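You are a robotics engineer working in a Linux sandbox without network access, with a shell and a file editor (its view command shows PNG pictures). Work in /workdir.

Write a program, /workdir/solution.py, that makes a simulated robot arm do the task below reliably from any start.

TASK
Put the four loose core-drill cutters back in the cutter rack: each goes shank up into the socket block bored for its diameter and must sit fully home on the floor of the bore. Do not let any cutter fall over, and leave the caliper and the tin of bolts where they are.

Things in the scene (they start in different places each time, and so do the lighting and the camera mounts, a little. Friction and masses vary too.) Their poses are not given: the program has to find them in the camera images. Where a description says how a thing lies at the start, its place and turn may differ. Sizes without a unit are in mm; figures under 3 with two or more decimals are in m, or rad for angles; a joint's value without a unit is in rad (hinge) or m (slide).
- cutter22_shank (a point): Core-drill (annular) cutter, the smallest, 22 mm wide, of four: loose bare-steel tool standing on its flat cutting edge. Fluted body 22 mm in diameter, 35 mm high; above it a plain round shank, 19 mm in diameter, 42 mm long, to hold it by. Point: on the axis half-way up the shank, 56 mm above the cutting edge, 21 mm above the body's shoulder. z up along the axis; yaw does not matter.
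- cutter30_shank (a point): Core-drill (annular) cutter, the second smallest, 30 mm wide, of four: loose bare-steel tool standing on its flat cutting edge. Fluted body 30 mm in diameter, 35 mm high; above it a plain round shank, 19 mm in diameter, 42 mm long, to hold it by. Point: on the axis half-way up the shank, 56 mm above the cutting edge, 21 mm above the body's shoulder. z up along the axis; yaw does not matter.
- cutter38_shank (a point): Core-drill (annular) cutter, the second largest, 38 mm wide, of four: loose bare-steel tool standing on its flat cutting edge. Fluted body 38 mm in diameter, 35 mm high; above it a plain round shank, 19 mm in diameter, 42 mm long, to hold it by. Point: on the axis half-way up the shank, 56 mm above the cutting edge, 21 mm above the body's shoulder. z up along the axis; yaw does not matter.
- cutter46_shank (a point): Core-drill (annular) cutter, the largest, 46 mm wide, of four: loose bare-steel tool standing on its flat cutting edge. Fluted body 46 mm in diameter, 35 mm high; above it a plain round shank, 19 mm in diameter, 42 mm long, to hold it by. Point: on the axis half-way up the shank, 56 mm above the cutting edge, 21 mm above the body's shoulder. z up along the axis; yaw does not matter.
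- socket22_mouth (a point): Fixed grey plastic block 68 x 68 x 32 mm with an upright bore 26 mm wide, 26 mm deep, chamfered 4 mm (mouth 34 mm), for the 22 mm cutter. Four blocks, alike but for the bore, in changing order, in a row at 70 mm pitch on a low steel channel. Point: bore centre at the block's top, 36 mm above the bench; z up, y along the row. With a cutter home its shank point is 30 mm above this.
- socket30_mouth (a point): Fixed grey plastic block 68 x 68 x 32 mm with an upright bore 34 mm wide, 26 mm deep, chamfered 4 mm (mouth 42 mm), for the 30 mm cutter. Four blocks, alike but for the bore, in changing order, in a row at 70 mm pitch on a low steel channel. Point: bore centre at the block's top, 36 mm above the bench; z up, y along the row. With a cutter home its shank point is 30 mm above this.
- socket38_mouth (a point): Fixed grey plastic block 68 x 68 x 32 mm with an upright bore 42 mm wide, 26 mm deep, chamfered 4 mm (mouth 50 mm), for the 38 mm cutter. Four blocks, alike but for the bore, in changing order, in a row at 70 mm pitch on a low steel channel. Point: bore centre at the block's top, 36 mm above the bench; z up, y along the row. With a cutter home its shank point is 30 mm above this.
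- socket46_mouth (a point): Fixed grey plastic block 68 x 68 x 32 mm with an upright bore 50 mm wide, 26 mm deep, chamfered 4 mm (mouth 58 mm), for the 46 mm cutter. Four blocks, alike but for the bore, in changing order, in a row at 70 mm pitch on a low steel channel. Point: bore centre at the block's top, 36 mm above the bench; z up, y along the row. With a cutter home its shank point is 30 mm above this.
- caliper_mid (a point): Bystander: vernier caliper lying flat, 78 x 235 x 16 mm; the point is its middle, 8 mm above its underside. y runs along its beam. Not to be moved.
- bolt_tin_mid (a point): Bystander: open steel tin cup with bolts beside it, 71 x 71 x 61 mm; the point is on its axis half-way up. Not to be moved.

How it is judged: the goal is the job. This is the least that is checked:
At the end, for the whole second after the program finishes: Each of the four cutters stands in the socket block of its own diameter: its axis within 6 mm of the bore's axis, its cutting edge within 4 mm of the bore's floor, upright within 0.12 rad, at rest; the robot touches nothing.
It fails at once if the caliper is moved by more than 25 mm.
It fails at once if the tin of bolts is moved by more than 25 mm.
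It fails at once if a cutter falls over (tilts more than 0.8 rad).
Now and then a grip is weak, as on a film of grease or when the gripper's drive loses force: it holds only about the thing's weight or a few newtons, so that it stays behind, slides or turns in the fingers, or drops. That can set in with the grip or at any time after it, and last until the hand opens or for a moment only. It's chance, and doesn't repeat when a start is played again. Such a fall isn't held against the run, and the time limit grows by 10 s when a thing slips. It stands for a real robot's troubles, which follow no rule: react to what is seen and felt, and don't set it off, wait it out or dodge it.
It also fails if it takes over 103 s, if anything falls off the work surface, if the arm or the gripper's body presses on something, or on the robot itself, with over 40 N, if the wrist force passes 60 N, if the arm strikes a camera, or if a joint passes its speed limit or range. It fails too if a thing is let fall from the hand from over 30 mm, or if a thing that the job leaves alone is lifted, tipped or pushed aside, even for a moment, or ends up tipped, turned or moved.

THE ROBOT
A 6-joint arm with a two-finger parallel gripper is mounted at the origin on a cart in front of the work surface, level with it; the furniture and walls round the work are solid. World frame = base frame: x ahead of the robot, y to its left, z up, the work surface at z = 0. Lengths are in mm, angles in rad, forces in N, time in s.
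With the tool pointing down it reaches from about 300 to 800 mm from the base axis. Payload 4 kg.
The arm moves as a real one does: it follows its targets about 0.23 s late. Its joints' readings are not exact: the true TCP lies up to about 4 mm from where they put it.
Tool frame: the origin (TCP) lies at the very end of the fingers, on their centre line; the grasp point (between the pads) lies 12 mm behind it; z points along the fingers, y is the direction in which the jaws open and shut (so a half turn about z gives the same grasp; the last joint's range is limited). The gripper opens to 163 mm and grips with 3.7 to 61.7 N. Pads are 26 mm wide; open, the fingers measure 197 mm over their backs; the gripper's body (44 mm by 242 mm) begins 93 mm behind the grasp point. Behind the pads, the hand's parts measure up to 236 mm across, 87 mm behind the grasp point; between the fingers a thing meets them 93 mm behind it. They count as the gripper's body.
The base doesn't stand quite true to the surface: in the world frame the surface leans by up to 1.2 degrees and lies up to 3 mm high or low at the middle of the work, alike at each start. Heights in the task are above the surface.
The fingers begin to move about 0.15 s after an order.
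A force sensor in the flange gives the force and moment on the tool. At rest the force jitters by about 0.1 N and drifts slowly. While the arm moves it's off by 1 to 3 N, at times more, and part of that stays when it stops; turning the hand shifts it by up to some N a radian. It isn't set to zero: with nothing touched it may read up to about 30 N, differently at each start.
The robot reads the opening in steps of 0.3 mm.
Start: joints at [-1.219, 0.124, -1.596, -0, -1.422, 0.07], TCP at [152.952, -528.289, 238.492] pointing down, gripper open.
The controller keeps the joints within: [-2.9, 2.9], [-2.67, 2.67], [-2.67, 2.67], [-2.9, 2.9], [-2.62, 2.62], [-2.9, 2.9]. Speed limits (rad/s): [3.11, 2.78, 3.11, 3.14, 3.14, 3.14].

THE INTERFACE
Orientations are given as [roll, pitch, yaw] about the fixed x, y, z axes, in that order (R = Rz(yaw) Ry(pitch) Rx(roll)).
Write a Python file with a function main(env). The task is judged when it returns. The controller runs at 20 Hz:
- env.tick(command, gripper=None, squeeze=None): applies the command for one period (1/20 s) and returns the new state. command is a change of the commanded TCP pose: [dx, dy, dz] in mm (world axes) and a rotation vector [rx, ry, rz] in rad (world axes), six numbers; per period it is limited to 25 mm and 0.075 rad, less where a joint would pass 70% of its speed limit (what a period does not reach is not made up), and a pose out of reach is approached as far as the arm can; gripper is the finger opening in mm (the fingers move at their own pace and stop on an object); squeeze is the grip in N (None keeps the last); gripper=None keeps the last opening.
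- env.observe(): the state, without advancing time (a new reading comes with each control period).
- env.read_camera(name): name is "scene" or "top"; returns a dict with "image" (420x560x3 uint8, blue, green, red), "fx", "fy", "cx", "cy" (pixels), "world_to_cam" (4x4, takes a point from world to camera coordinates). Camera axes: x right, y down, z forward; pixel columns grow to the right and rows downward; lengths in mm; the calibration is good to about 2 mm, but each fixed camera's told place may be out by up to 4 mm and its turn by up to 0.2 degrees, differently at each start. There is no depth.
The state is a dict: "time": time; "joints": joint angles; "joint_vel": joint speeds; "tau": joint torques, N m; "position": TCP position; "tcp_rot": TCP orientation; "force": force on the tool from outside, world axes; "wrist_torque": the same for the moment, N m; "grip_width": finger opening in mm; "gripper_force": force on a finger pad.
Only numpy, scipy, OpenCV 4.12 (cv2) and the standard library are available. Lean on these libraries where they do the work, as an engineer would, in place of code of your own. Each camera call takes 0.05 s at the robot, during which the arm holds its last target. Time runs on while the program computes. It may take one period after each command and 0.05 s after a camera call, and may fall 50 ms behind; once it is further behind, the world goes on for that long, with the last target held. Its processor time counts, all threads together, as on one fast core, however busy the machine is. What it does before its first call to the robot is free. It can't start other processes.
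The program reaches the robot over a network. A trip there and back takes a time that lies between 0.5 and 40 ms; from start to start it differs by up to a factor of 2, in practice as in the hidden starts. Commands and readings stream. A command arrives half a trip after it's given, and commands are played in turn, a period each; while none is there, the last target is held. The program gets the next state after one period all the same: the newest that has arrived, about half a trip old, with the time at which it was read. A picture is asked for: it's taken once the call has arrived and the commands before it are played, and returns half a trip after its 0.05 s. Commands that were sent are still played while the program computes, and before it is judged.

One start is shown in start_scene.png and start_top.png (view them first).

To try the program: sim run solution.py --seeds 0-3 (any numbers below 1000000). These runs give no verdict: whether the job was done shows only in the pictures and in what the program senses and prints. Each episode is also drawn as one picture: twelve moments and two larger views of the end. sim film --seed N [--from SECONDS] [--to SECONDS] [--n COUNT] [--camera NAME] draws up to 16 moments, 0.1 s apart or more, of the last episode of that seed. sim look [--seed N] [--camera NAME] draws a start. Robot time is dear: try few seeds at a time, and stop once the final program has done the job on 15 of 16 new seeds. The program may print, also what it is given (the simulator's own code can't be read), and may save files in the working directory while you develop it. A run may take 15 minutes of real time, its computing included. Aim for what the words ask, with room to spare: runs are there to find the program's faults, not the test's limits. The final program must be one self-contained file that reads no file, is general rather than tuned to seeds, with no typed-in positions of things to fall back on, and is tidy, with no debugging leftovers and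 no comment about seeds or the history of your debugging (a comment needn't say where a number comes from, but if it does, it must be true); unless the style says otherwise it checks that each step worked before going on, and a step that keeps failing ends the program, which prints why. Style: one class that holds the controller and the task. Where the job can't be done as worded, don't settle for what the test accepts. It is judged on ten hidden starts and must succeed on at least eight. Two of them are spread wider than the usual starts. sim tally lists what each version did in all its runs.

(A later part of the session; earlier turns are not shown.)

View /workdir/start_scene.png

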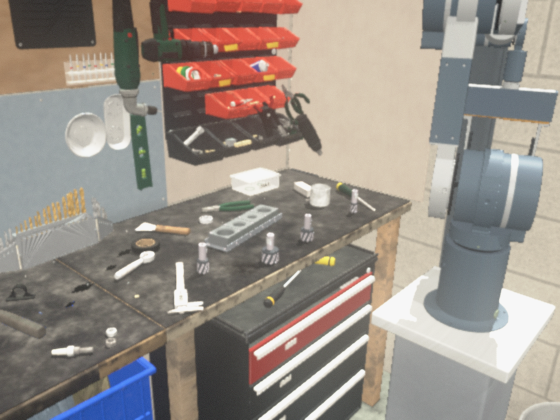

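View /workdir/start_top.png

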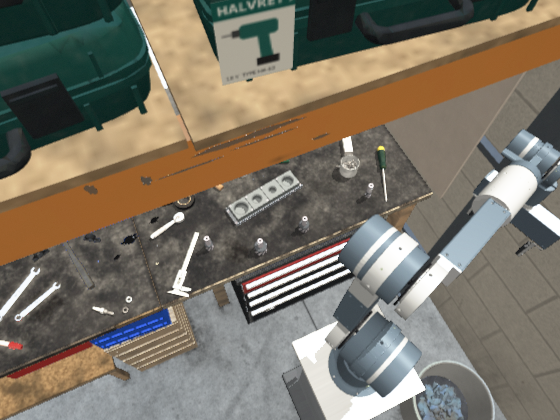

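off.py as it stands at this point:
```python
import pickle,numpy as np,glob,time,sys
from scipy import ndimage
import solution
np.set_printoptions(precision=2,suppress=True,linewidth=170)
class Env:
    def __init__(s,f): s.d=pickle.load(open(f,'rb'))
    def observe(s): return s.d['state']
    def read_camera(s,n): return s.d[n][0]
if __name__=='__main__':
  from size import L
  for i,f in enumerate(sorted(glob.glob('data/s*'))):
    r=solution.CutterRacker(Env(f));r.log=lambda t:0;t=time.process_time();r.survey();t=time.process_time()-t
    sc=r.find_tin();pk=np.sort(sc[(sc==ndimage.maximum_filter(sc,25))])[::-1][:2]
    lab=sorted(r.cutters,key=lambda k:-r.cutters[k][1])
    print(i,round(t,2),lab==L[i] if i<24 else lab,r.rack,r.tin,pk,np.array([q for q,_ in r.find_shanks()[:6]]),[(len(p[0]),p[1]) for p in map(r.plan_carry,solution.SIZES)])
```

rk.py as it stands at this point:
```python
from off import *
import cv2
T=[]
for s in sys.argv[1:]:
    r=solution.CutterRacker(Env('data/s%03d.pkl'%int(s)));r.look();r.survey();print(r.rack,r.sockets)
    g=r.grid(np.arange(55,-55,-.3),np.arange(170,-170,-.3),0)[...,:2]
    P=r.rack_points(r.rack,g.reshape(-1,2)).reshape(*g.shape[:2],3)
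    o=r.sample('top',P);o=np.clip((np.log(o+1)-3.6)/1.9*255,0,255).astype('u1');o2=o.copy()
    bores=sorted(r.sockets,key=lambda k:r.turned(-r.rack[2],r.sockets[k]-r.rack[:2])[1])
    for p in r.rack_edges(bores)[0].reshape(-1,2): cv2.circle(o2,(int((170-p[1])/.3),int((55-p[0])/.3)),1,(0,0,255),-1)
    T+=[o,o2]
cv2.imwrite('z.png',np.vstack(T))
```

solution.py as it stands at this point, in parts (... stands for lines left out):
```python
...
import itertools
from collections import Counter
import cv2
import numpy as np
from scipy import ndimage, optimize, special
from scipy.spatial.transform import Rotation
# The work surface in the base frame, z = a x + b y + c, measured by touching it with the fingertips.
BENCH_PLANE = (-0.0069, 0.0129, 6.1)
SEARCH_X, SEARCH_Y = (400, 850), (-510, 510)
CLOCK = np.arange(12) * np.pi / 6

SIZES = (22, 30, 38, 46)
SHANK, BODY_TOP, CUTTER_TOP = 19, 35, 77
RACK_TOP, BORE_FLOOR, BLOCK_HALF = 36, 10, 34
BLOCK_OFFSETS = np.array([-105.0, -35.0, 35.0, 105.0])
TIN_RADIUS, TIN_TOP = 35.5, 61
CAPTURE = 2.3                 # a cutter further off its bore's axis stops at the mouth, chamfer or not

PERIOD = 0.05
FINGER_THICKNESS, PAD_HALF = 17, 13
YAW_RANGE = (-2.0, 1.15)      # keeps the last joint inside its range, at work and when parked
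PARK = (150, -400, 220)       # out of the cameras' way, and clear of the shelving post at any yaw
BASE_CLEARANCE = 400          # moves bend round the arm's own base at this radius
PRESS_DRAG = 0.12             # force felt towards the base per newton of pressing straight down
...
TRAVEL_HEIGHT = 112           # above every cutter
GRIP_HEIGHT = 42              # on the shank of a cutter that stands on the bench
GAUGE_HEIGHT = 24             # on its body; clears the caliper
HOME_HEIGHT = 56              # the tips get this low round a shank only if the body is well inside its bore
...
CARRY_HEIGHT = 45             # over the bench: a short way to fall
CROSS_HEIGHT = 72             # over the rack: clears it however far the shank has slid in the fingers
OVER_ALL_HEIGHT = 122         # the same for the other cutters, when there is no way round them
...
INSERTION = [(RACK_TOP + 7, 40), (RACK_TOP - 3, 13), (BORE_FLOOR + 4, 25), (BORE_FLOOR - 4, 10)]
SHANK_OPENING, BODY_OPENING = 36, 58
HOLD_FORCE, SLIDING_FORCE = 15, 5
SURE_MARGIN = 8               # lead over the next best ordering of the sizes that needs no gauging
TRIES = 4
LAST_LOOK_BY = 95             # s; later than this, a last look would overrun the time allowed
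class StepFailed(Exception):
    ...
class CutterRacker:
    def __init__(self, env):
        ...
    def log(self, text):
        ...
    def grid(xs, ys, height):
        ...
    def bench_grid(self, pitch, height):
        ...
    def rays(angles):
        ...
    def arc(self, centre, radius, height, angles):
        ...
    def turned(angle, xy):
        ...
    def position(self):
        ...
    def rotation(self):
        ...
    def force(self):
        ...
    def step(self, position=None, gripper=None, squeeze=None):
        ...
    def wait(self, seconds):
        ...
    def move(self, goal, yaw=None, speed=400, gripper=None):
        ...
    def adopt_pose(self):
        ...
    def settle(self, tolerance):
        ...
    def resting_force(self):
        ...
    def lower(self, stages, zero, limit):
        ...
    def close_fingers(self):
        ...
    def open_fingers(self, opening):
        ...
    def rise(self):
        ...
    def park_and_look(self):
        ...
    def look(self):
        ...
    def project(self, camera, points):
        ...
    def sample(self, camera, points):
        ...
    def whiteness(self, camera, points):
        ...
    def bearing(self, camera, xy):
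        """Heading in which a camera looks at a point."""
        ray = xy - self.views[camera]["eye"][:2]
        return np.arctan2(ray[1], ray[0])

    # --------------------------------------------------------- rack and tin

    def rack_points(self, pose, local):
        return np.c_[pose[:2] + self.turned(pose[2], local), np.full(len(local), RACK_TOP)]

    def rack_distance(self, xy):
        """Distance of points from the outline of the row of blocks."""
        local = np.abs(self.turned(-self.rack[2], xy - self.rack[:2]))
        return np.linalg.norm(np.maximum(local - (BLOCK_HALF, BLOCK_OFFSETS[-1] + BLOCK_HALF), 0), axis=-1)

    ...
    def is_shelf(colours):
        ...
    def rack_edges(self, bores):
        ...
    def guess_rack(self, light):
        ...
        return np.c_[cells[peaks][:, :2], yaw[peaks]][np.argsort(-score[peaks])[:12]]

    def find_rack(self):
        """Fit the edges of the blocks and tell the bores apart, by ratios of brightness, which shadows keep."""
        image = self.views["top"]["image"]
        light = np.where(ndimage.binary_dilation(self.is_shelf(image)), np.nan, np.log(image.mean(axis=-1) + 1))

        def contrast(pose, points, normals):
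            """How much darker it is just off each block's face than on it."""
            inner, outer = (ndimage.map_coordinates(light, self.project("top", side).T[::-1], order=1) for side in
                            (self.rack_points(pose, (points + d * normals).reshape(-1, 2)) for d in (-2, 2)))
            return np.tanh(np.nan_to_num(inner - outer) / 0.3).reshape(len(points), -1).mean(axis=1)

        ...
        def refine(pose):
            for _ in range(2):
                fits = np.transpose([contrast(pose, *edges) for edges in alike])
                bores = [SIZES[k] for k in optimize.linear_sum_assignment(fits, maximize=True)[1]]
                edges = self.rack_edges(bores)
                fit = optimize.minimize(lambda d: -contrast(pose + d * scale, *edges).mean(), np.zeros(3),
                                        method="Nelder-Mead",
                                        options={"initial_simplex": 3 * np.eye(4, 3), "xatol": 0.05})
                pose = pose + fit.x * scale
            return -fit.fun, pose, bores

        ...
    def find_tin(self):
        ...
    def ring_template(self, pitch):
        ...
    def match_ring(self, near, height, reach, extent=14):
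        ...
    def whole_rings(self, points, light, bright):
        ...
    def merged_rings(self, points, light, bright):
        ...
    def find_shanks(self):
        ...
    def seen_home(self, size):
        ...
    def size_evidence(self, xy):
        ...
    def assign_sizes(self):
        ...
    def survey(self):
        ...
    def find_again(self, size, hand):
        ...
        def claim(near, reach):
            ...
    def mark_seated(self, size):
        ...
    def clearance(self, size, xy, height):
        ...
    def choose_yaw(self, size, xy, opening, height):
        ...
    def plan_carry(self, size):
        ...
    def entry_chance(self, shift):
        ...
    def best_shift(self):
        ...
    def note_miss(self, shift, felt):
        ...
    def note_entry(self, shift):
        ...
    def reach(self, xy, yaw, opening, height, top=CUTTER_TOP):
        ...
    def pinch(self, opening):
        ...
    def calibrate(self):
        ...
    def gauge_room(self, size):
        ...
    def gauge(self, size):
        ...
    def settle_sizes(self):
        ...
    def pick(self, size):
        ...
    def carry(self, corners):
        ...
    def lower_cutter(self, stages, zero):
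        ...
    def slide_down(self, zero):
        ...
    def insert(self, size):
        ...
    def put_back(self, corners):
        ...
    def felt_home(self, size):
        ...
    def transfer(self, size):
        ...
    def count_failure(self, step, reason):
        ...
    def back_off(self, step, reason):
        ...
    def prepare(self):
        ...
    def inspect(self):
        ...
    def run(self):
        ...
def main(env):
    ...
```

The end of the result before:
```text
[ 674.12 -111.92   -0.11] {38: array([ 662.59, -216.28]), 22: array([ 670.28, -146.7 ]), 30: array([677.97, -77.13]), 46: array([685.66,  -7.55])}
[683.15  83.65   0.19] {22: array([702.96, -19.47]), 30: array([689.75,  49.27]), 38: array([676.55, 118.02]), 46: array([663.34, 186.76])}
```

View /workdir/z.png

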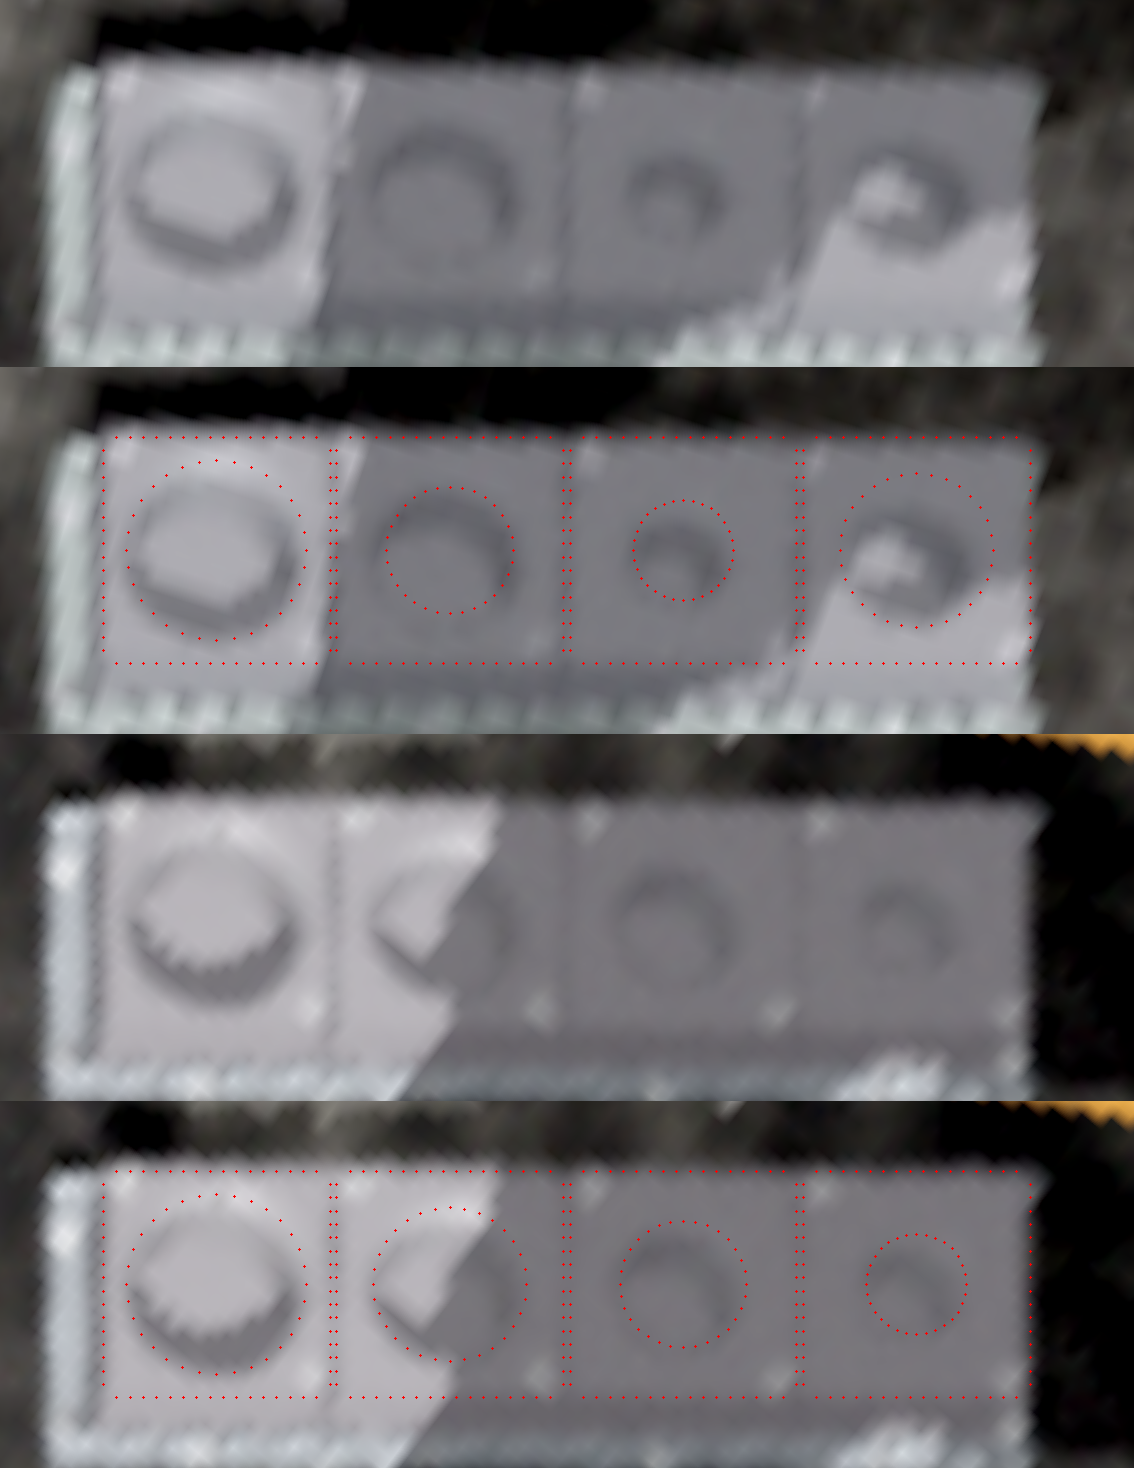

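```bash
cd /workdir && cat shadow.py; cat > bo.py <<'E'
from off import *
import cv2,itertools,os
S=solution
def load():
    R={}
    cache=pickle.load(open('poses.pkl','rb')) if os.path.exists('poses.pkl') else {}
    for f in sorted(glob.glob('data/s*')):
        s=int(f[6:9]);r=S.CutterRacker(Env(f));r.look()
        if s not in cache:
            r.find_rack();cache[s]=(r.rack,sorted(r.sockets,key=lambda k:r.turned(-r.rack[2],r.sockets[k]-r.rack[:2])[1]))
        r.rack,r.order=cache[s]
        if s==205: r.order=[30,22,38,46]
        image=r.views['top']['image'];r.light=np.where(ndimage.binary_dilation(r.is_shelf(image)),np.nan,np.log(image.mean(axis=-1)+1))
        R[s]=r
    pickle.dump(cache,open('poses.pkl','wb'));return R
def margin(F,order):
    t={p:sum(F[i,S.SIZES.index(k)] for i,k in enumerate(p)) for p in itertools.permutations(S.SIZES)}
    return t.pop(tuple(order))-max(t.values())
def at(r,xy,z):
    P=r.rack_points(r.rack,xy);P[:,2]=z
    return ndimage.map_coordinates(r.light,r.project('top',P).T[::-1],order=1)
def cur(r):
    c=r.rays(np.arange(32)*np.pi/16)
    return np.array([[np.tanh(np.nan_to_num(at(r,c*(k/2+6)+(0,o),36)-at(r,c*(k/2+2)+(0,o),36))/.3).mean() for k in S.SIZES] for o in S.BLOCK_OFFSETS])
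def report(R,fn,name=''):
    m={s:margin(fn(r),r.order) for s,r in R.items()};v=np.array(list(m.values()))
    print(name,'med %.2f'%np.median(v),[(s,round(float(m[s]/np.median(v)),2)) for s in sorted(m,key=m.get)[:9]])
if __name__=='__main__':
    R=load();report(R,cur)
    print([r.views['top']['eye'].round() for r in list(R.values())[:5]])
E
python3 bo.py
```

```text
from off import *
import cv2,importlib,v17
M=importlib.import_module(sys.argv[1]);rng=np.random.default_rng(1);E=[];D=[];bad=[]
for f in sorted(glob.glob('data/s*')):
    r=v17.CutterRacker(Env(f));r.look();r.find_rack()
    q=M.CutterRacker(Env(f));q.look();q.find_rack();D.append(np.mean([q.sockets[k]-r.sockets[k] for k in M.SIZES],0))
    d=max(np.linalg.norm(q.sockets[k]-r.sockets[k]) for k in M.SIZES)
    if d>1.2: print(f,'clean differs',d)
    base=q.sockets
    for t in range(2):
        e=Env(f);im=e.d['top'][0]['image'].astype('f')
        c=r.rack[:2]+(0,rng.uniform(-150,150));a=rng.uniform(-.8,.8);w=rng.uniform(30,110)
        P=r.project('top',np.c_[c+r.turned(a,np.array([[-400,-w],[400,-w],[400,w],[-400,w]])),[36]*4])
        m=cv2.GaussianBlur(cv2.fillConvexPoly(np.zeros(im.shape[:2],'u1'),(P*16).astype('i4'),1,shift=4).astype('f'),(0,0),.5)
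        e.d['top'][0]['image']=(im*(1-.36*m[...,None])).astype('u1')
        q=M.CutterRacker(e);q.look()
        try: q.find_rack();E.append(max(np.linalg.norm(q.sockets[k]-base[k]) for k in M.SIZES))
        except M.StepFailed: E.append(999)
        if E[-1]>4: bad.append((f[6:9],round(E[-1])))
E=np.array(E);print(len(E),'median',np.median(E),'>2',(E>2).sum(),'>4',bad);print('vs v17',np.mean(D,0),np.std(D,0))
 med 0.26 [(205, -0.13), (359, 0.16), (10, 0.55), (369, 0.62), (346, 0.68), (41, 0.68), (377, 0.68), (40, 0.68), (3, 0.7)]
[array([ -83.,  333., 1446.]), array([ -81.,  322., 1444.]), array([ -96.,  315., 1470.]), array([ -81.,  314., 1466.]), array([ -79.,  320., 1441.])]
```

```bash
cd /workdir && cat > bo2.py <<'E'
from bo import *
R=load()
def mk(parts,sc=.3,f=np.tanh):
    def fn(r):
        away=r.bearing('top',r.rack[:2])-r.rack[2]
        F=np.zeros((4,4))
        for i,o in enumerate(S.BLOCK_OFFSETS):
            for j,k in enumerate(S.SIZES):
                for (ra,z,d,a0,a1,w) in parts:
                    a=np.linspace(a0,a1,12);c=r.rays(away+np.r_[a,-a])
                    F[i,j]+=w*f(np.nan_to_num(at(r,c*(k/2+ra+d)+(0,o),z)-at(r,c*(k/2+ra-d)+(0,o),z))/sc).mean()
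        return F
    return fn
for sc in (.3,.1,.05):
  print(sc)
  report(R,mk([(4,36,2,.1,3.04,1)],sc),'cur')
  report(R,mk([(2,32,2,.06,1.5,1)],sc),'walltop')
  report(R,mk([(2,32,3,.06,1.5,1)],sc),'walltop3')
  report(R,mk([(2,10,2,.06,1.2,-1)],sc),'floor')
  report(R,mk([(2,32,2,.06,1.5,1),(2,10,2,.06,1.2,-1)],sc),'wall+floor')
  report(R,mk([(2,32,2,.06,1.5,1),(2,10,2,.06,1.2,-1),(4,36,2,1.6,3.08,1)],sc),'wall+floor+near')
  report(R,mk([(2,32,2,.06,1.5,1),(4,36,2,1.6,3.08,1)],sc),'wall+near')
E
python3 bo2.py
```

```text
0.3
cur med 0.26 [(205, -0.14), (359, 0.14), (10, 0.57), (377, 0.61), (369, 0.63), (346, 0.69), (0, 0.7), (373, 0.7), (41, 0.7)]
walltop med 0.58 [(388, 0.43), (359, 0.44), (307, 0.49), (31, 0.5), (335, 0.5), (24, 0.5), (387, 0.52), (386, 0.53), (205, 0.54)]
walltop3 med 0.54 [(31, 0.34), (24, 0.4), (387, 0.45), (386, 0.47), (307, 0.49), (341, 0.49), (352, 0.5), (306, 0.57), (304, 0.58)]
floor med 0.51 [(304, -0.96), (323, -0.74), (31, -0.36), (325, -0.26), (341, -0.21), (335, -0.08), (386, -0.02), (378, -0.0), (354, -0.0)]
wall+floor med 1.09 [(304, 0.33), (378, 0.36), (335, 0.36), (354, 0.39), (388, 0.42), (359, 0.42), (386, 0.44), (323, 0.45), (31, 0.46)]
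wall+floor+near med 1.51 [(359, 0.36), (304, 0.45), (205, 0.47), (354, 0.53), (386, 0.57), (323, 0.58), (378, 0.6), (301, 0.61), (206, 0.63)]
wall+near med 0.97 [(205, 0.34), (359, 0.34), (306, 0.58), (206, 0.65), (31, 0.67), (388, 0.69), (387, 0.69), (304, 0.69), (325, 0.69)]
0.1
cur med 0.30 [(205, -0.03), (386, 0.16), (359, 0.31), (44, 0.33), (325, 0.36), (370, 0.39), (42, 0.42), (306, 0.45), (387, 0.46)]
walltop med 0.46 [(31, 0.08), (341, 0.14), (387, 0.15), (24, 0.16), (303, 0.23), (327, 0.25), (386, 0.26), (330, 0.26), (206, 0.31)]
walltop3 med 0.35 [(31, 0.02), (387, 0.05), (327, 0.06), (341, 0.07), (303, 0.1), (206, 0.1), (334, 0.12), (24, 0.13), (33, 0.14)]
floor med 0.59 [(354, -0.09), (378, 0.13), (335, 0.16), (301, 0.27), (323, 0.28), (20, 0.28), (304, 0.36), (23, 0.45), (328, 0.53)]
wall+floor med 1.10 [(301, 0.34), (354, 0.36), (323, 0.45), (360, 0.47), (330, 0.47), (31, 0.5), (327, 0.51), (386, 0.52), (304, 0.52)]
wall+floor+near med 1.54 [(301, 0.33), (386, 0.37), (323, 0.42), (354, 0.43), (44, 0.47), (304, 0.5), (327, 0.5), (31, 0.53), (206, 0.54)]
wall+near med 0.89 [(386, 0.12), (31, 0.27), (387, 0.28), (44, 0.29), (206, 0.32), (306, 0.32), (323, 0.35), (327, 0.37), (334, 0.37)]
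0.05
cur med 0.20 [(386, -0.64), (42, -0.55), (325, -0.46), (53, -0.41), (55, -0.41), (387, -0.37), (206, -0.26), (370, -0.23), (306, -0.12)]
walltop med 0.36 [(31, 0.01), (341, 0.02), (206, 0.03), (387, 0.04), (327, 0.06), (303, 0.06), (334, 0.09), (311, 0.1), (44, 0.1)]
walltop3 med 0.31 [(31, 0.0), (387, 0.0), (206, 0.0), (327, 0.0), (334, 0.0), (341, 0.01), (44, 0.01), (30, 0.01), (311, 0.02)]
floor med 0.57 [(23, -0.23), (354, 0.06), (301, 0.16), (378, 0.25), (323, 0.43), (328, 0.48), (335, 0.5), (329, 0.5), (20, 0.5)]
wall+floor med 1.00 [(301, 0.14), (354, 0.26), (327, 0.38), (323, 0.39), (360, 0.41), (311, 0.44), (330, 0.49), (31, 0.49), (304, 0.51)]
wall+floor+near med 1.39 [(301, 0.1), (386, 0.21), (323, 0.28), (354, 0.3), (327, 0.34), (311, 0.35), (44, 0.36), (206, 0.37), (304, 0.39)]
wall+near med 0.72 [(386, -0.25), (206, -0.16), (44, -0.01), (334, 0.06), (301, 0.07), (325, 0.07), (387, 0.08), (31, 0.11), (323, 0.11)]
```

```bash
cd /workdir && cp solution.py v19.py && python3 - <<'E'
s=open('solution.py').read()
s=s.replace('''    def rack_points(self, pose, local):
        return np.c_[pose[:2] + self.turned(pose[2], local), np.full(len(local), RACK_TOP)]
''','''    def rack_points(self, pose, local, height=RACK_TOP):
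        return np.c_[pose[:2] + self.turned(pose[2], local), np.full(len(local), height)]
''')
old=s[s.index("        def contrast(pose, points, normals):"):s.index("                edges = self.rack_edges(bores)\n")]
new='''        def contrast(pose, points, normals, height=RACK_TOP):
            """For each block, how much darker it gets across the points, going along the normals."""
            inner, outer = (ndimage.map_coordinates(light, self.project("top", side).T[::-1], order=1) for side in
                            (self.rack_points(pose, (points + d * normals).reshape(-1, 2), height) for d in (-2, 2)))
            return np.tanh(np.nan_to_num(inner - outer) / 0.3).reshape(len(points), -1).mean(axis=1)

        def wall_fit(pose, size):
            """For each block, how well a bore's far wall shows as a dark band between the chamfer and the floor."""
            rays = self.rays(self.bearing("top", pose[:2]) - pose[2] + np.linspace(-1.35, 1.35, 24))
            wall = np.array([rays * (size / 2 + 2) + (0, offset) for offset in BLOCK_OFFSETS])
            return contrast(pose, wall, -rays, RACK_TOP - CHAMFER) + contrast(pose, wall, rays, BORE_FLOOR)

        scale = np.array([1, 1, 0.01])

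        def refine(pose):
            for _ in range(2):
                fits = np.transpose([wall_fit(pose, size) for size in SIZES])
                bores = [SIZES[k] for k in optimize.linear_sum_assignment(fits, maximize=True)[1]]
'''
s=s.replace(old,new)
s=s.replace("RACK_TOP, BORE_FLOOR, BLOCK_HALF = 36, 10, 34","RACK_TOP, BORE_FLOOR, CHAMFER, BLOCK_HALF = 36, 10, 4, 34")
open('solution.py','w').write(s)
E
cat > cmp3.py <<'E'
from off import *
import cv2,importlib
M=importlib.import_module(sys.argv[1]);cache=pickle.load(open('poses.pkl','rb'));D=[]
rng=np.random.default_rng(1);E=[];bad=[]
for f in sorted(glob.glob('data/s*')):
    s=int(f[6:9]);r=M.CutterRacker(Env(f));r.look();r.find_rack()
    order=sorted(r.sockets,key=lambda k:r.turned(-r.rack[2],r.sockets[k]-r.rack[:2])[1]);d=(r.rack-cache[s][0])*(1,1,105);D.append(d)
    if order!=cache[s][1] or abs(d).max()>.8: print(s,order,cache[s][1],d)
    for t in range(2):
        e=Env(f);im=e.d['top'][0]['image'].astype('f')
        c=r.rack[:2]+(0,rng.uniform(-150,150));a=rng.uniform(-.8,.8);w=rng.uniform(30,110)
        P=r.project('top',np.c_[c+r.turned(a,np.array([[-400,-w],[400,-w],[400,w],[-400,w]])),[36]*4])
        m=cv2.GaussianBlur(cv2.fillConvexPoly(np.zeros(im.shape[:2],'u1'),(P*16).astype('i4'),1,shift=4).astype('f'),(0,0),.5)
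        e.d['top'][0]['image']=(im*(1-.36*m[...,None])).astype('u1')
        q=M.CutterRacker(e);q.look()
        try: q.find_rack();E.append(max(np.linalg.norm(q.sockets[k]-r.sockets[k]) for k in M.SIZES))
        except M.StepFailed: E.append(999)
        if E[-1]>3: bad.append((s,round(E[-1])))
E=np.array(E);print(len(E),'median',np.median(E),'>2',(E>2).sum(),bad);print(np.mean(D,0),np.std(D,0))
E
time python3 cmp3.py solution; python3 rk.py 205 367
```

View /workdir/z.png

```text
205 [30, 22, 38, 46] [38, 22, 30, 46] [-0.59  0.22 -0.53]
302 median 0.08038151087684825 >2 0 []
[-0.  0. -0.] [0.05 0.02 0.04]
[ 673.53 -111.7    -0.12] {30: array([ 661.47, -216.  ]), 22: array([ 669.51, -146.47]), 38: array([677.55, -76.93]), 46: array([685.6 ,  -7.39])}
[678.58   6.5    0.03] {46: array([681.34, -98.46]), 22: array([679.5 , -28.49]), 30: array([677.66,  41.49]), 38: array([675.82, 111.47])}

real	3m48.301s
user	3m46.438s
sys	0m1.776s
```

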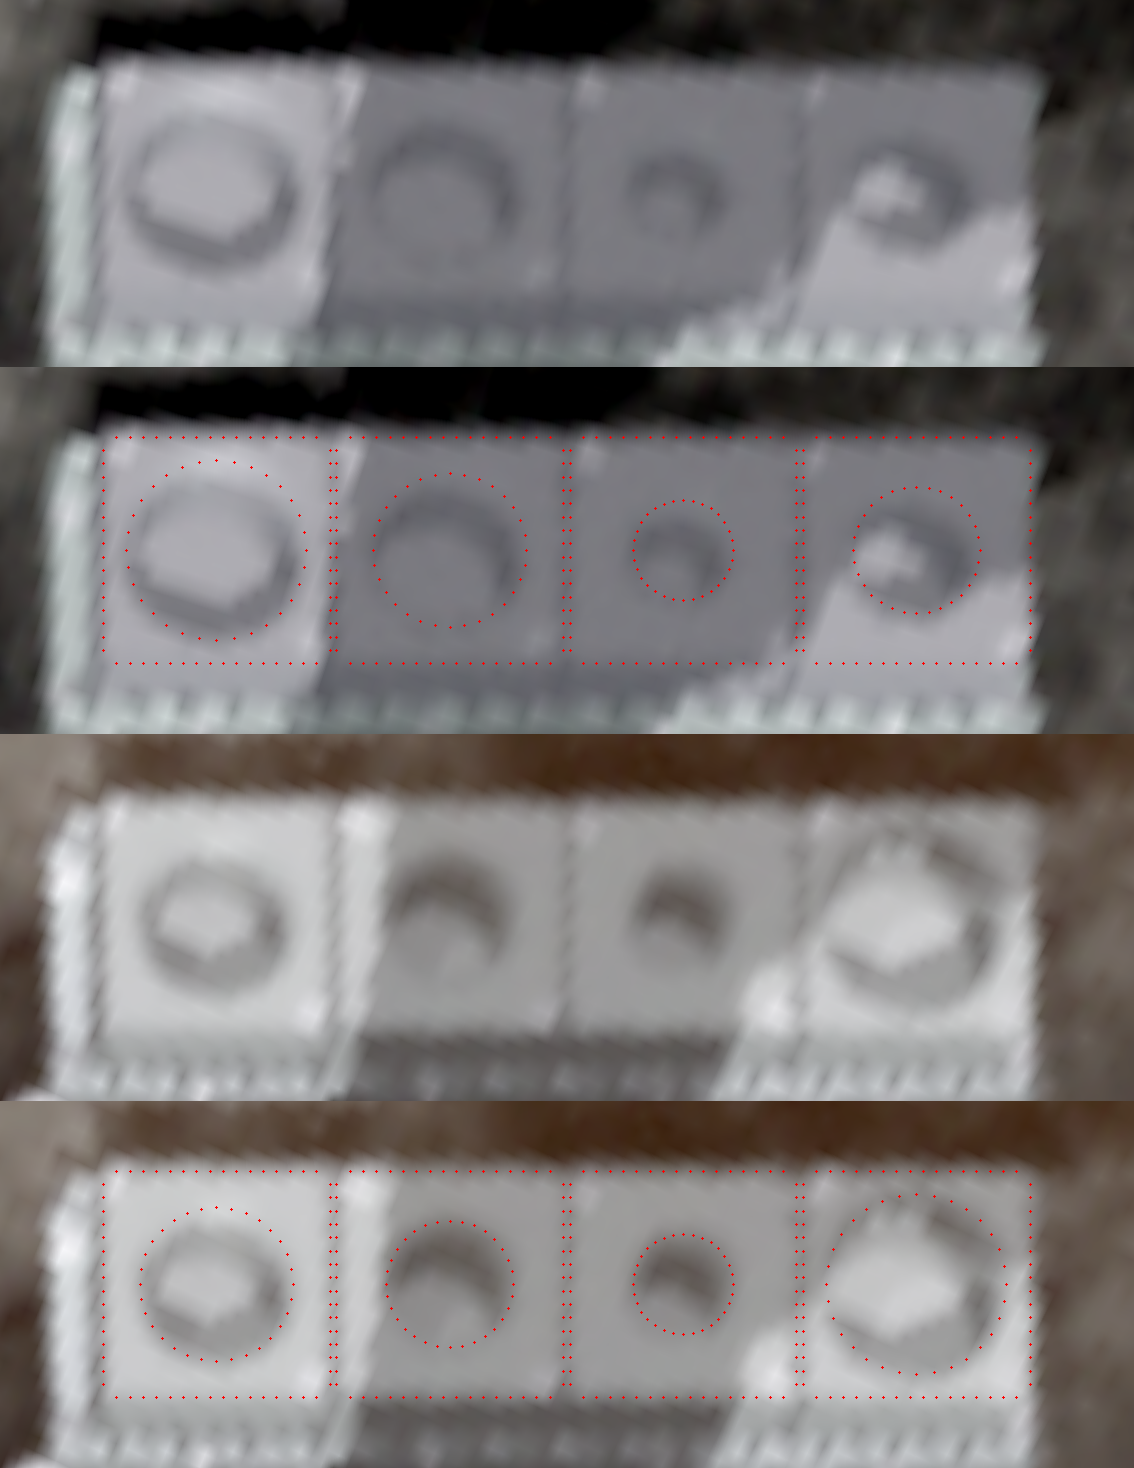

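```bash
cd /workdir && cp solution.py v20.py && python3 - <<'E'
s=open('solution.py').read()
old=s[s.index("        def wall_fit(pose, size):"):s.index("            return -fit.fun, pose, bores")]
new='''        def wall_fit(pose, bores):
            """For each block, how well the bore's far wall shows as a dark band between the chamfer and the floor."""
            rays = self.rays(self.bearing("top", pose[:2]) - pose[2] + np.linspace(-1.35, 1.35, 24))
            wall = np.array([rays * (size / 2 + 2) + (0, offset) for size, offset in zip(bores, BLOCK_OFFSETS)])
            return contrast(pose, wall, -rays, RACK_TOP - CHAMFER) + contrast(pose, wall, rays, BORE_FLOOR)

        def misfit(pose, bores, edges):
            return -np.mean(contrast(pose, *edges) + 0.25 * wall_fit(pose, bores))

        scale = np.array([1, 1, 0.01])

        def refine(pose):
            for _ in range(2):
                fits = np.transpose([wall_fit(pose, [size] * 4) for size in SIZES])
                bores = [SIZES[k] for k in optimize.linear_sum_assignment(fits, maximize=True)[1]]
                edges = self.rack_edges(bores)
                fit = optimize.minimize(lambda d: misfit(pose + d * scale, bores, edges), np.zeros(3),
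                                        method="Nelder-Mead",
                                        options={"initial_simplex": 3 * np.eye(4, 3), "xatol": 0.05})
                pose = pose + fit.x * scale
'''
s=s.replace(old,new)
open('solution.py','w').write(s)
E
sed 's/for t in range(2)/for t in range(1)/' cmp3.py > cmp4.py; time python3 cmp4.py solution; python3 rk.py 205 359
```

View /workdir/z.png

```text
31 [22, 30, 38, 46] [22, 30, 38, 46] [-1.09  0.43 -0.1 ]
205 [30, 22, 38, 46] [38, 22, 30, 46] [-0.36  0.43 -0.24]
304 [38, 46, 22, 30] [30, 46, 22, 38] [-0.23  0.12 -1.25]
323 [30, 38, 22, 46] [30, 38, 22, 46] [-1.08  0.28  0.04]
325 [46, 22, 30, 38] [46, 22, 30, 38] [-1.51 -0.17 -0.2 ]
327 [46, 38, 22, 30] [46, 38, 22, 30] [-0.87  0.29 -0.07]
341 [38, 30, 22, 46] [38, 30, 22, 46] [-1.    0.29 -0.25]
352 [46, 22, 38, 30] [46, 22, 38, 30] [-0.89  0.31 -0.58]
370 [30, 22, 46, 38] [30, 22, 46, 38] [-0.86 -0.01 -0.26]
386 [30, 46, 22, 38] [30, 46, 22, 38] [-0.87  0.23  0.04]
387 [30, 22, 38, 46] [30, 22, 38, 46] [-0.9   0.61 -0.4 ]
151 median 0.07782186804632615 >2 1 [(304, 210)]
[-0.1   0.13 -0.09] [0.38 0.16 0.2 ]
[ 673.77 -111.49   -0.11] {30: array([ 662.  , -215.82]), 22: array([ 669.84, -146.26]), 38: array([677.69, -76.71]), 46: array([685.54,  -7.15])}
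[683.12  83.75   0.19] {22: array([702.93, -19.37]), 30: array([689.72,  49.37]), 38: array([676.51, 118.12]), 46: array([663.31, 186.86])}

real	3m35.514s
user	3m34.629s
sys	0m1.274s
```

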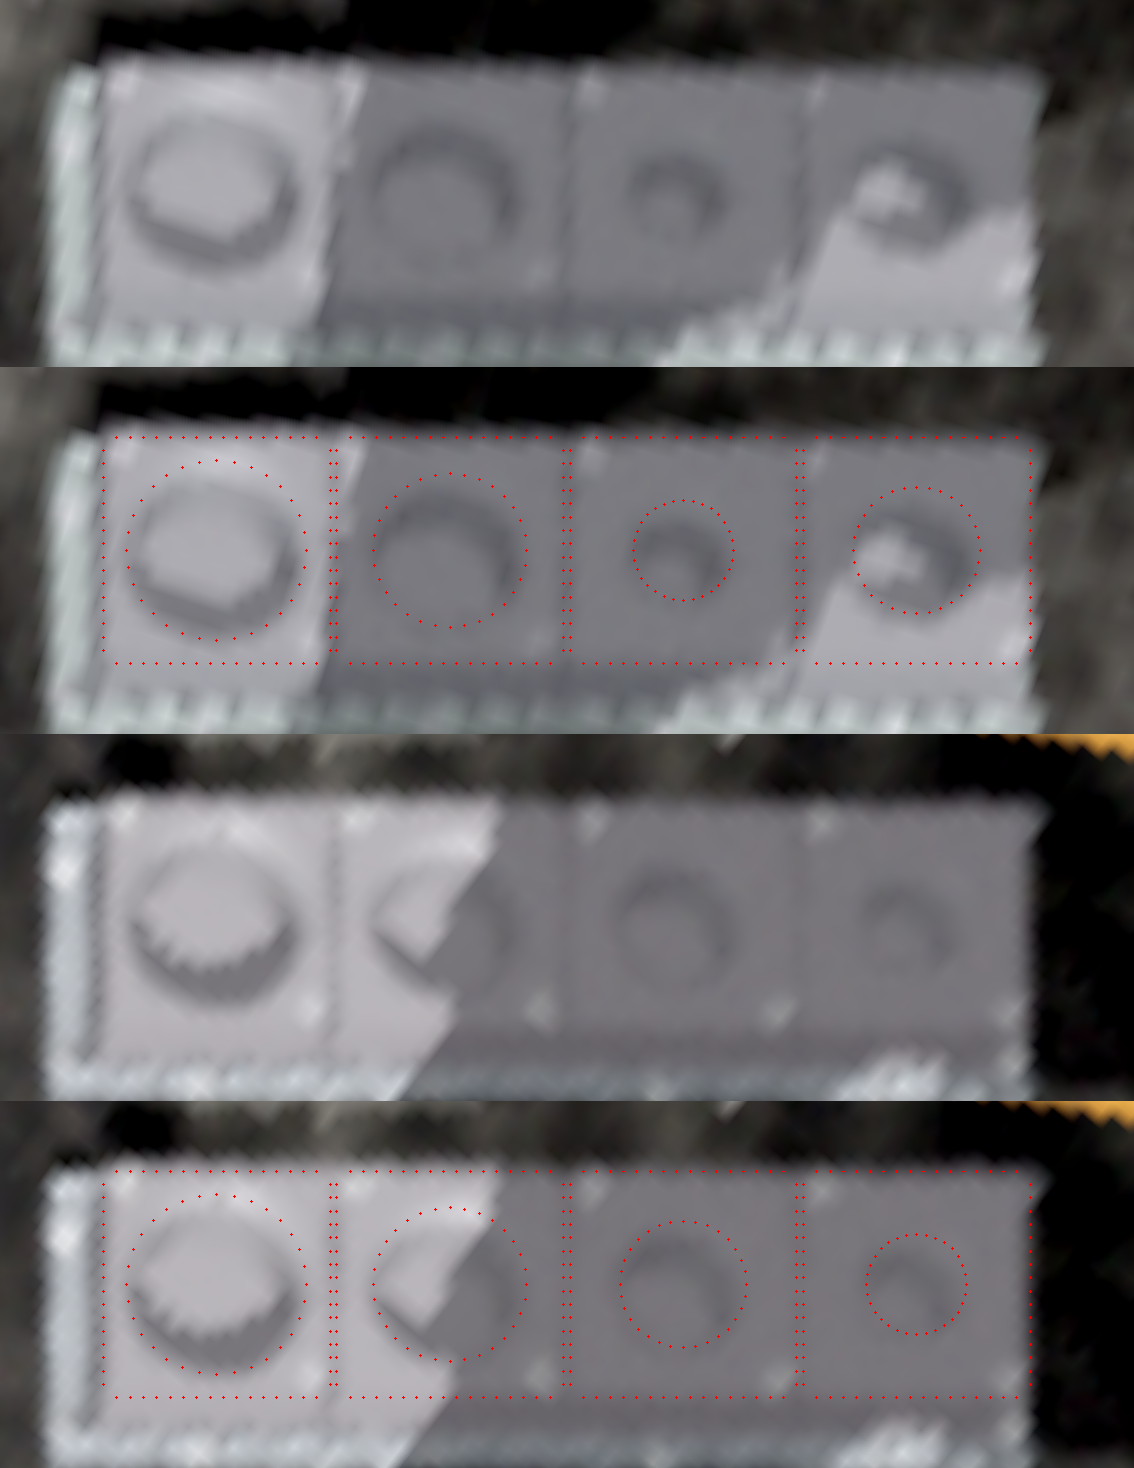

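```bash
cd /workdir && cp v20.py solution.py && cat > bo3.py <<'E'
from bo import *
R=load();rng=np.random.default_rng(0)
def feats(r):
    away=r.bearing('top',r.rack[:2])-r.rack[2];F=np.zeros((3,4,4))
    far=r.rays(away+np.linspace(-1.35,1.35,24));al=r.rays(np.arange(32)*np.pi/16)
    for i,o in enumerate(S.BLOCK_OFFSETS):
        for j,k in enumerate(S.SIZES):
            for n,(c,ra,z,w) in enumerate([(far,2,32,1),(far,2,10,-1),(al,4,36,1)]):
                F[n,i,j]=w*np.tanh(np.nan_to_num(at(r,c*(k/2+ra+2)+(0,o),z)-at(r,c*(k/2+ra-2)+(0,o),z))/.3).mean()
    return F
D=[]
for s,r in R.items():
    p=r.rack.copy()
    for t in range(12):
        r.rack=p+(t>0)*rng.normal(0,1,3)*(.9,.7,.006);D.append((s,t,feats(r),r.order))
for w in [(1,1,0),(1,0,0),(1,.5,0),(1,.3,0),(1,.5,.5),(1,.5,1),(1,.3,.5),(1,1,1),(1,1,2),(1,.7,1),(0,0,1)]:
    m=np.array([margin(np.tensordot(w,F,1),o) for s,t,F,o in D]);m/=np.median(m);m0=m[::12]
    print(w,'neg',(m<0).sum(),'<.15',(m<.15).sum(),'min',m.min().round(2),[D[i][0] for i in np.argsort(m)[:6]],'nominal min',np.sort(m0)[:3])
E
python3 bo3.py
```

```text
(1, 1, 0) neg 2 <.15 16 min -0.21 [325, 325, 31, 325, 378, 354] nominal min [0.28 0.32 0.36]
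(1, 0, 0) neg 1 <.15 3 min -0.04 [335, 335, 381, 307, 335, 307] nominal min [0.38 0.45 0.47]
(1, 0.5, 0) neg 0 <.15 4 min 0.06 [335, 31, 354, 341, 335, 387] nominal min [0.39 0.4  0.41]
(1, 0.3, 0) neg 0 <.15 1 min 0.03 [335, 335, 354, 335, 341, 31] nominal min [0.4  0.41 0.43]
(1, 0.5, 0.5) neg 0 <.15 0 min 0.19 [354, 335, 325, 378, 325, 30] nominal min [0.43 0.51 0.55]
(1, 0.5, 1) neg 0 <.15 0 min 0.23 [354, 325, 359, 325, 205, 205] nominal min [0.39 0.5  0.58]
(1, 0.3, 0.5) neg 0 <.15 0 min 0.22 [335, 354, 325, 325, 52, 30] nominal min [0.43 0.58 0.58]
(1, 1, 1) neg 0 <.15 0 min 0.15 [354, 378, 370, 325, 325, 30] nominal min [0.4  0.45 0.56]
(1, 1, 2) neg 0 <.15 0 min 0.21 [354, 359, 205, 205, 205, 359] nominal min [0.36 0.44 0.56]
(1, 0.7, 1) neg 0 <.15 0 min 0.19 [354, 325, 325, 378, 359, 370] nominal min [0.4  0.52 0.53]
(0, 0, 1) neg 7 <.15 15 min -0.37 [205, 205, 205, 205, 205, 205] nominal min [-0.13  0.17  0.56]
```

```bash
cd /workdir && python3 - <<'E'
s=open('solution.py').read()
old=s[s.index("        def wall_fit(pose, size):"):s.index("        scale = np.array([1, 1, 0.01])")]
new='''        def bore_fit(pose, size):
            """How well each block shows a bore for this size: its chamfer, and below it the far wall as a dark band."""
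            rays = self.rays(self.bearing("top", pose[:2]) - pose[2] + np.linspace(-1.35, 1.35, 24))
            wall = np.array([rays * (size / 2 + 2) + (0, offset) for offset in BLOCK_OFFSETS])
            return (2 * contrast(pose, *self.rack_edges([size] * 4)) + contrast(pose, wall, -rays, RACK_TOP - CHAMFER)
                    + 0.5 * contrast(pose, wall, rays, BORE_FLOOR))

'''
s=s.replace(old,new).replace("wall_fit(pose, size) for","bore_fit(pose, size) for")
open('solution.py','w').write(s)
E
awk 'length>120' solution.py; sed -n '/def find_rack/,/def find_tin/p' solution.py; time python3 cmp3.py solution
```

```text
    def find_rack(self):
        """Fit the edges of the blocks and tell the bores apart, by ratios of brightness, which shadows keep."""
        image = self.views["top"]["image"]
        light = np.where(ndimage.binary_dilation(self.is_shelf(image)), np.nan, np.log(image.mean(axis=-1) + 1))

        def contrast(pose, points, normals, height=RACK_TOP):
            """For each block, how much darker it gets across the points, going along the normals."""
            inner, outer = (ndimage.map_coordinates(light, self.project("top", side).T[::-1], order=1) for side in
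                            (self.rack_points(pose, (points + d * normals).reshape(-1, 2), height) for d in (-2, 2)))
            return np.tanh(np.nan_to_num(inner - outer) / 0.3).reshape(len(points), -1).mean(axis=1)

        def bore_fit(pose, size):
            """How well each block shows a bore for this size: its chamfer, and below it the far wall as a dark band."""
            rays = self.rays(self.bearing("top", pose[:2]) - pose[2] + np.linspace(-1.35, 1.35, 24))
            wall = np.array([rays * (size / 2 + 2) + (0, offset) for offset in BLOCK_OFFSETS])
            return (2 * contrast(pose, *self.rack_edges([size] * 4)) + contrast(pose, wall, -rays, RACK_TOP - CHAMFER)
                    + 0.5 * contrast(pose, wall, rays, BORE_FLOOR))

        scale = np.array([1, 1, 0.01])

        def refine(pose):
            for _ in range(2):
                fits = np.transpose([bore_fit(pose, size) for size in SIZES])
                bores = [SIZES[k] for k in optimize.linear_sum_assignment(fits, maximize=True)[1]]
                edges = self.rack_edges(bores)
                fit = optimize.minimize(lambda d: -contrast(pose + d * scale, *edges).mean(), np.zeros(3),
                                        method="Nelder-Mead",
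                                        options={"initial_simplex": 3 * np.eye(4, 3), "xatol": 0.05})
                pose = pose + fit.x * scale
            return -fit.fun, pose, bores

        quality, pose, bores = max(map(refine, self.guess_rack(light)), key=lambda fit: fit[0])
        if quality < 0.2:
            raise StepFailed("the rack is not to be seen")
        self.rack = pose
        self.sockets = dict(zip(bores, self.rack_points(pose, np.c_[np.zeros(4), BLOCK_OFFSETS])[:, :2]))

    def find_tin(self):
205 [30, 22, 38, 46] [38, 22, 30, 46] [-0.59  0.22 -0.53]
302 median 0.0811469774789407 >2 0 []
[-0.  0. -0.] [0.05 0.02 0.04]

real	3m50.266s
user	3m49.094s
sys	0m1.583s
```

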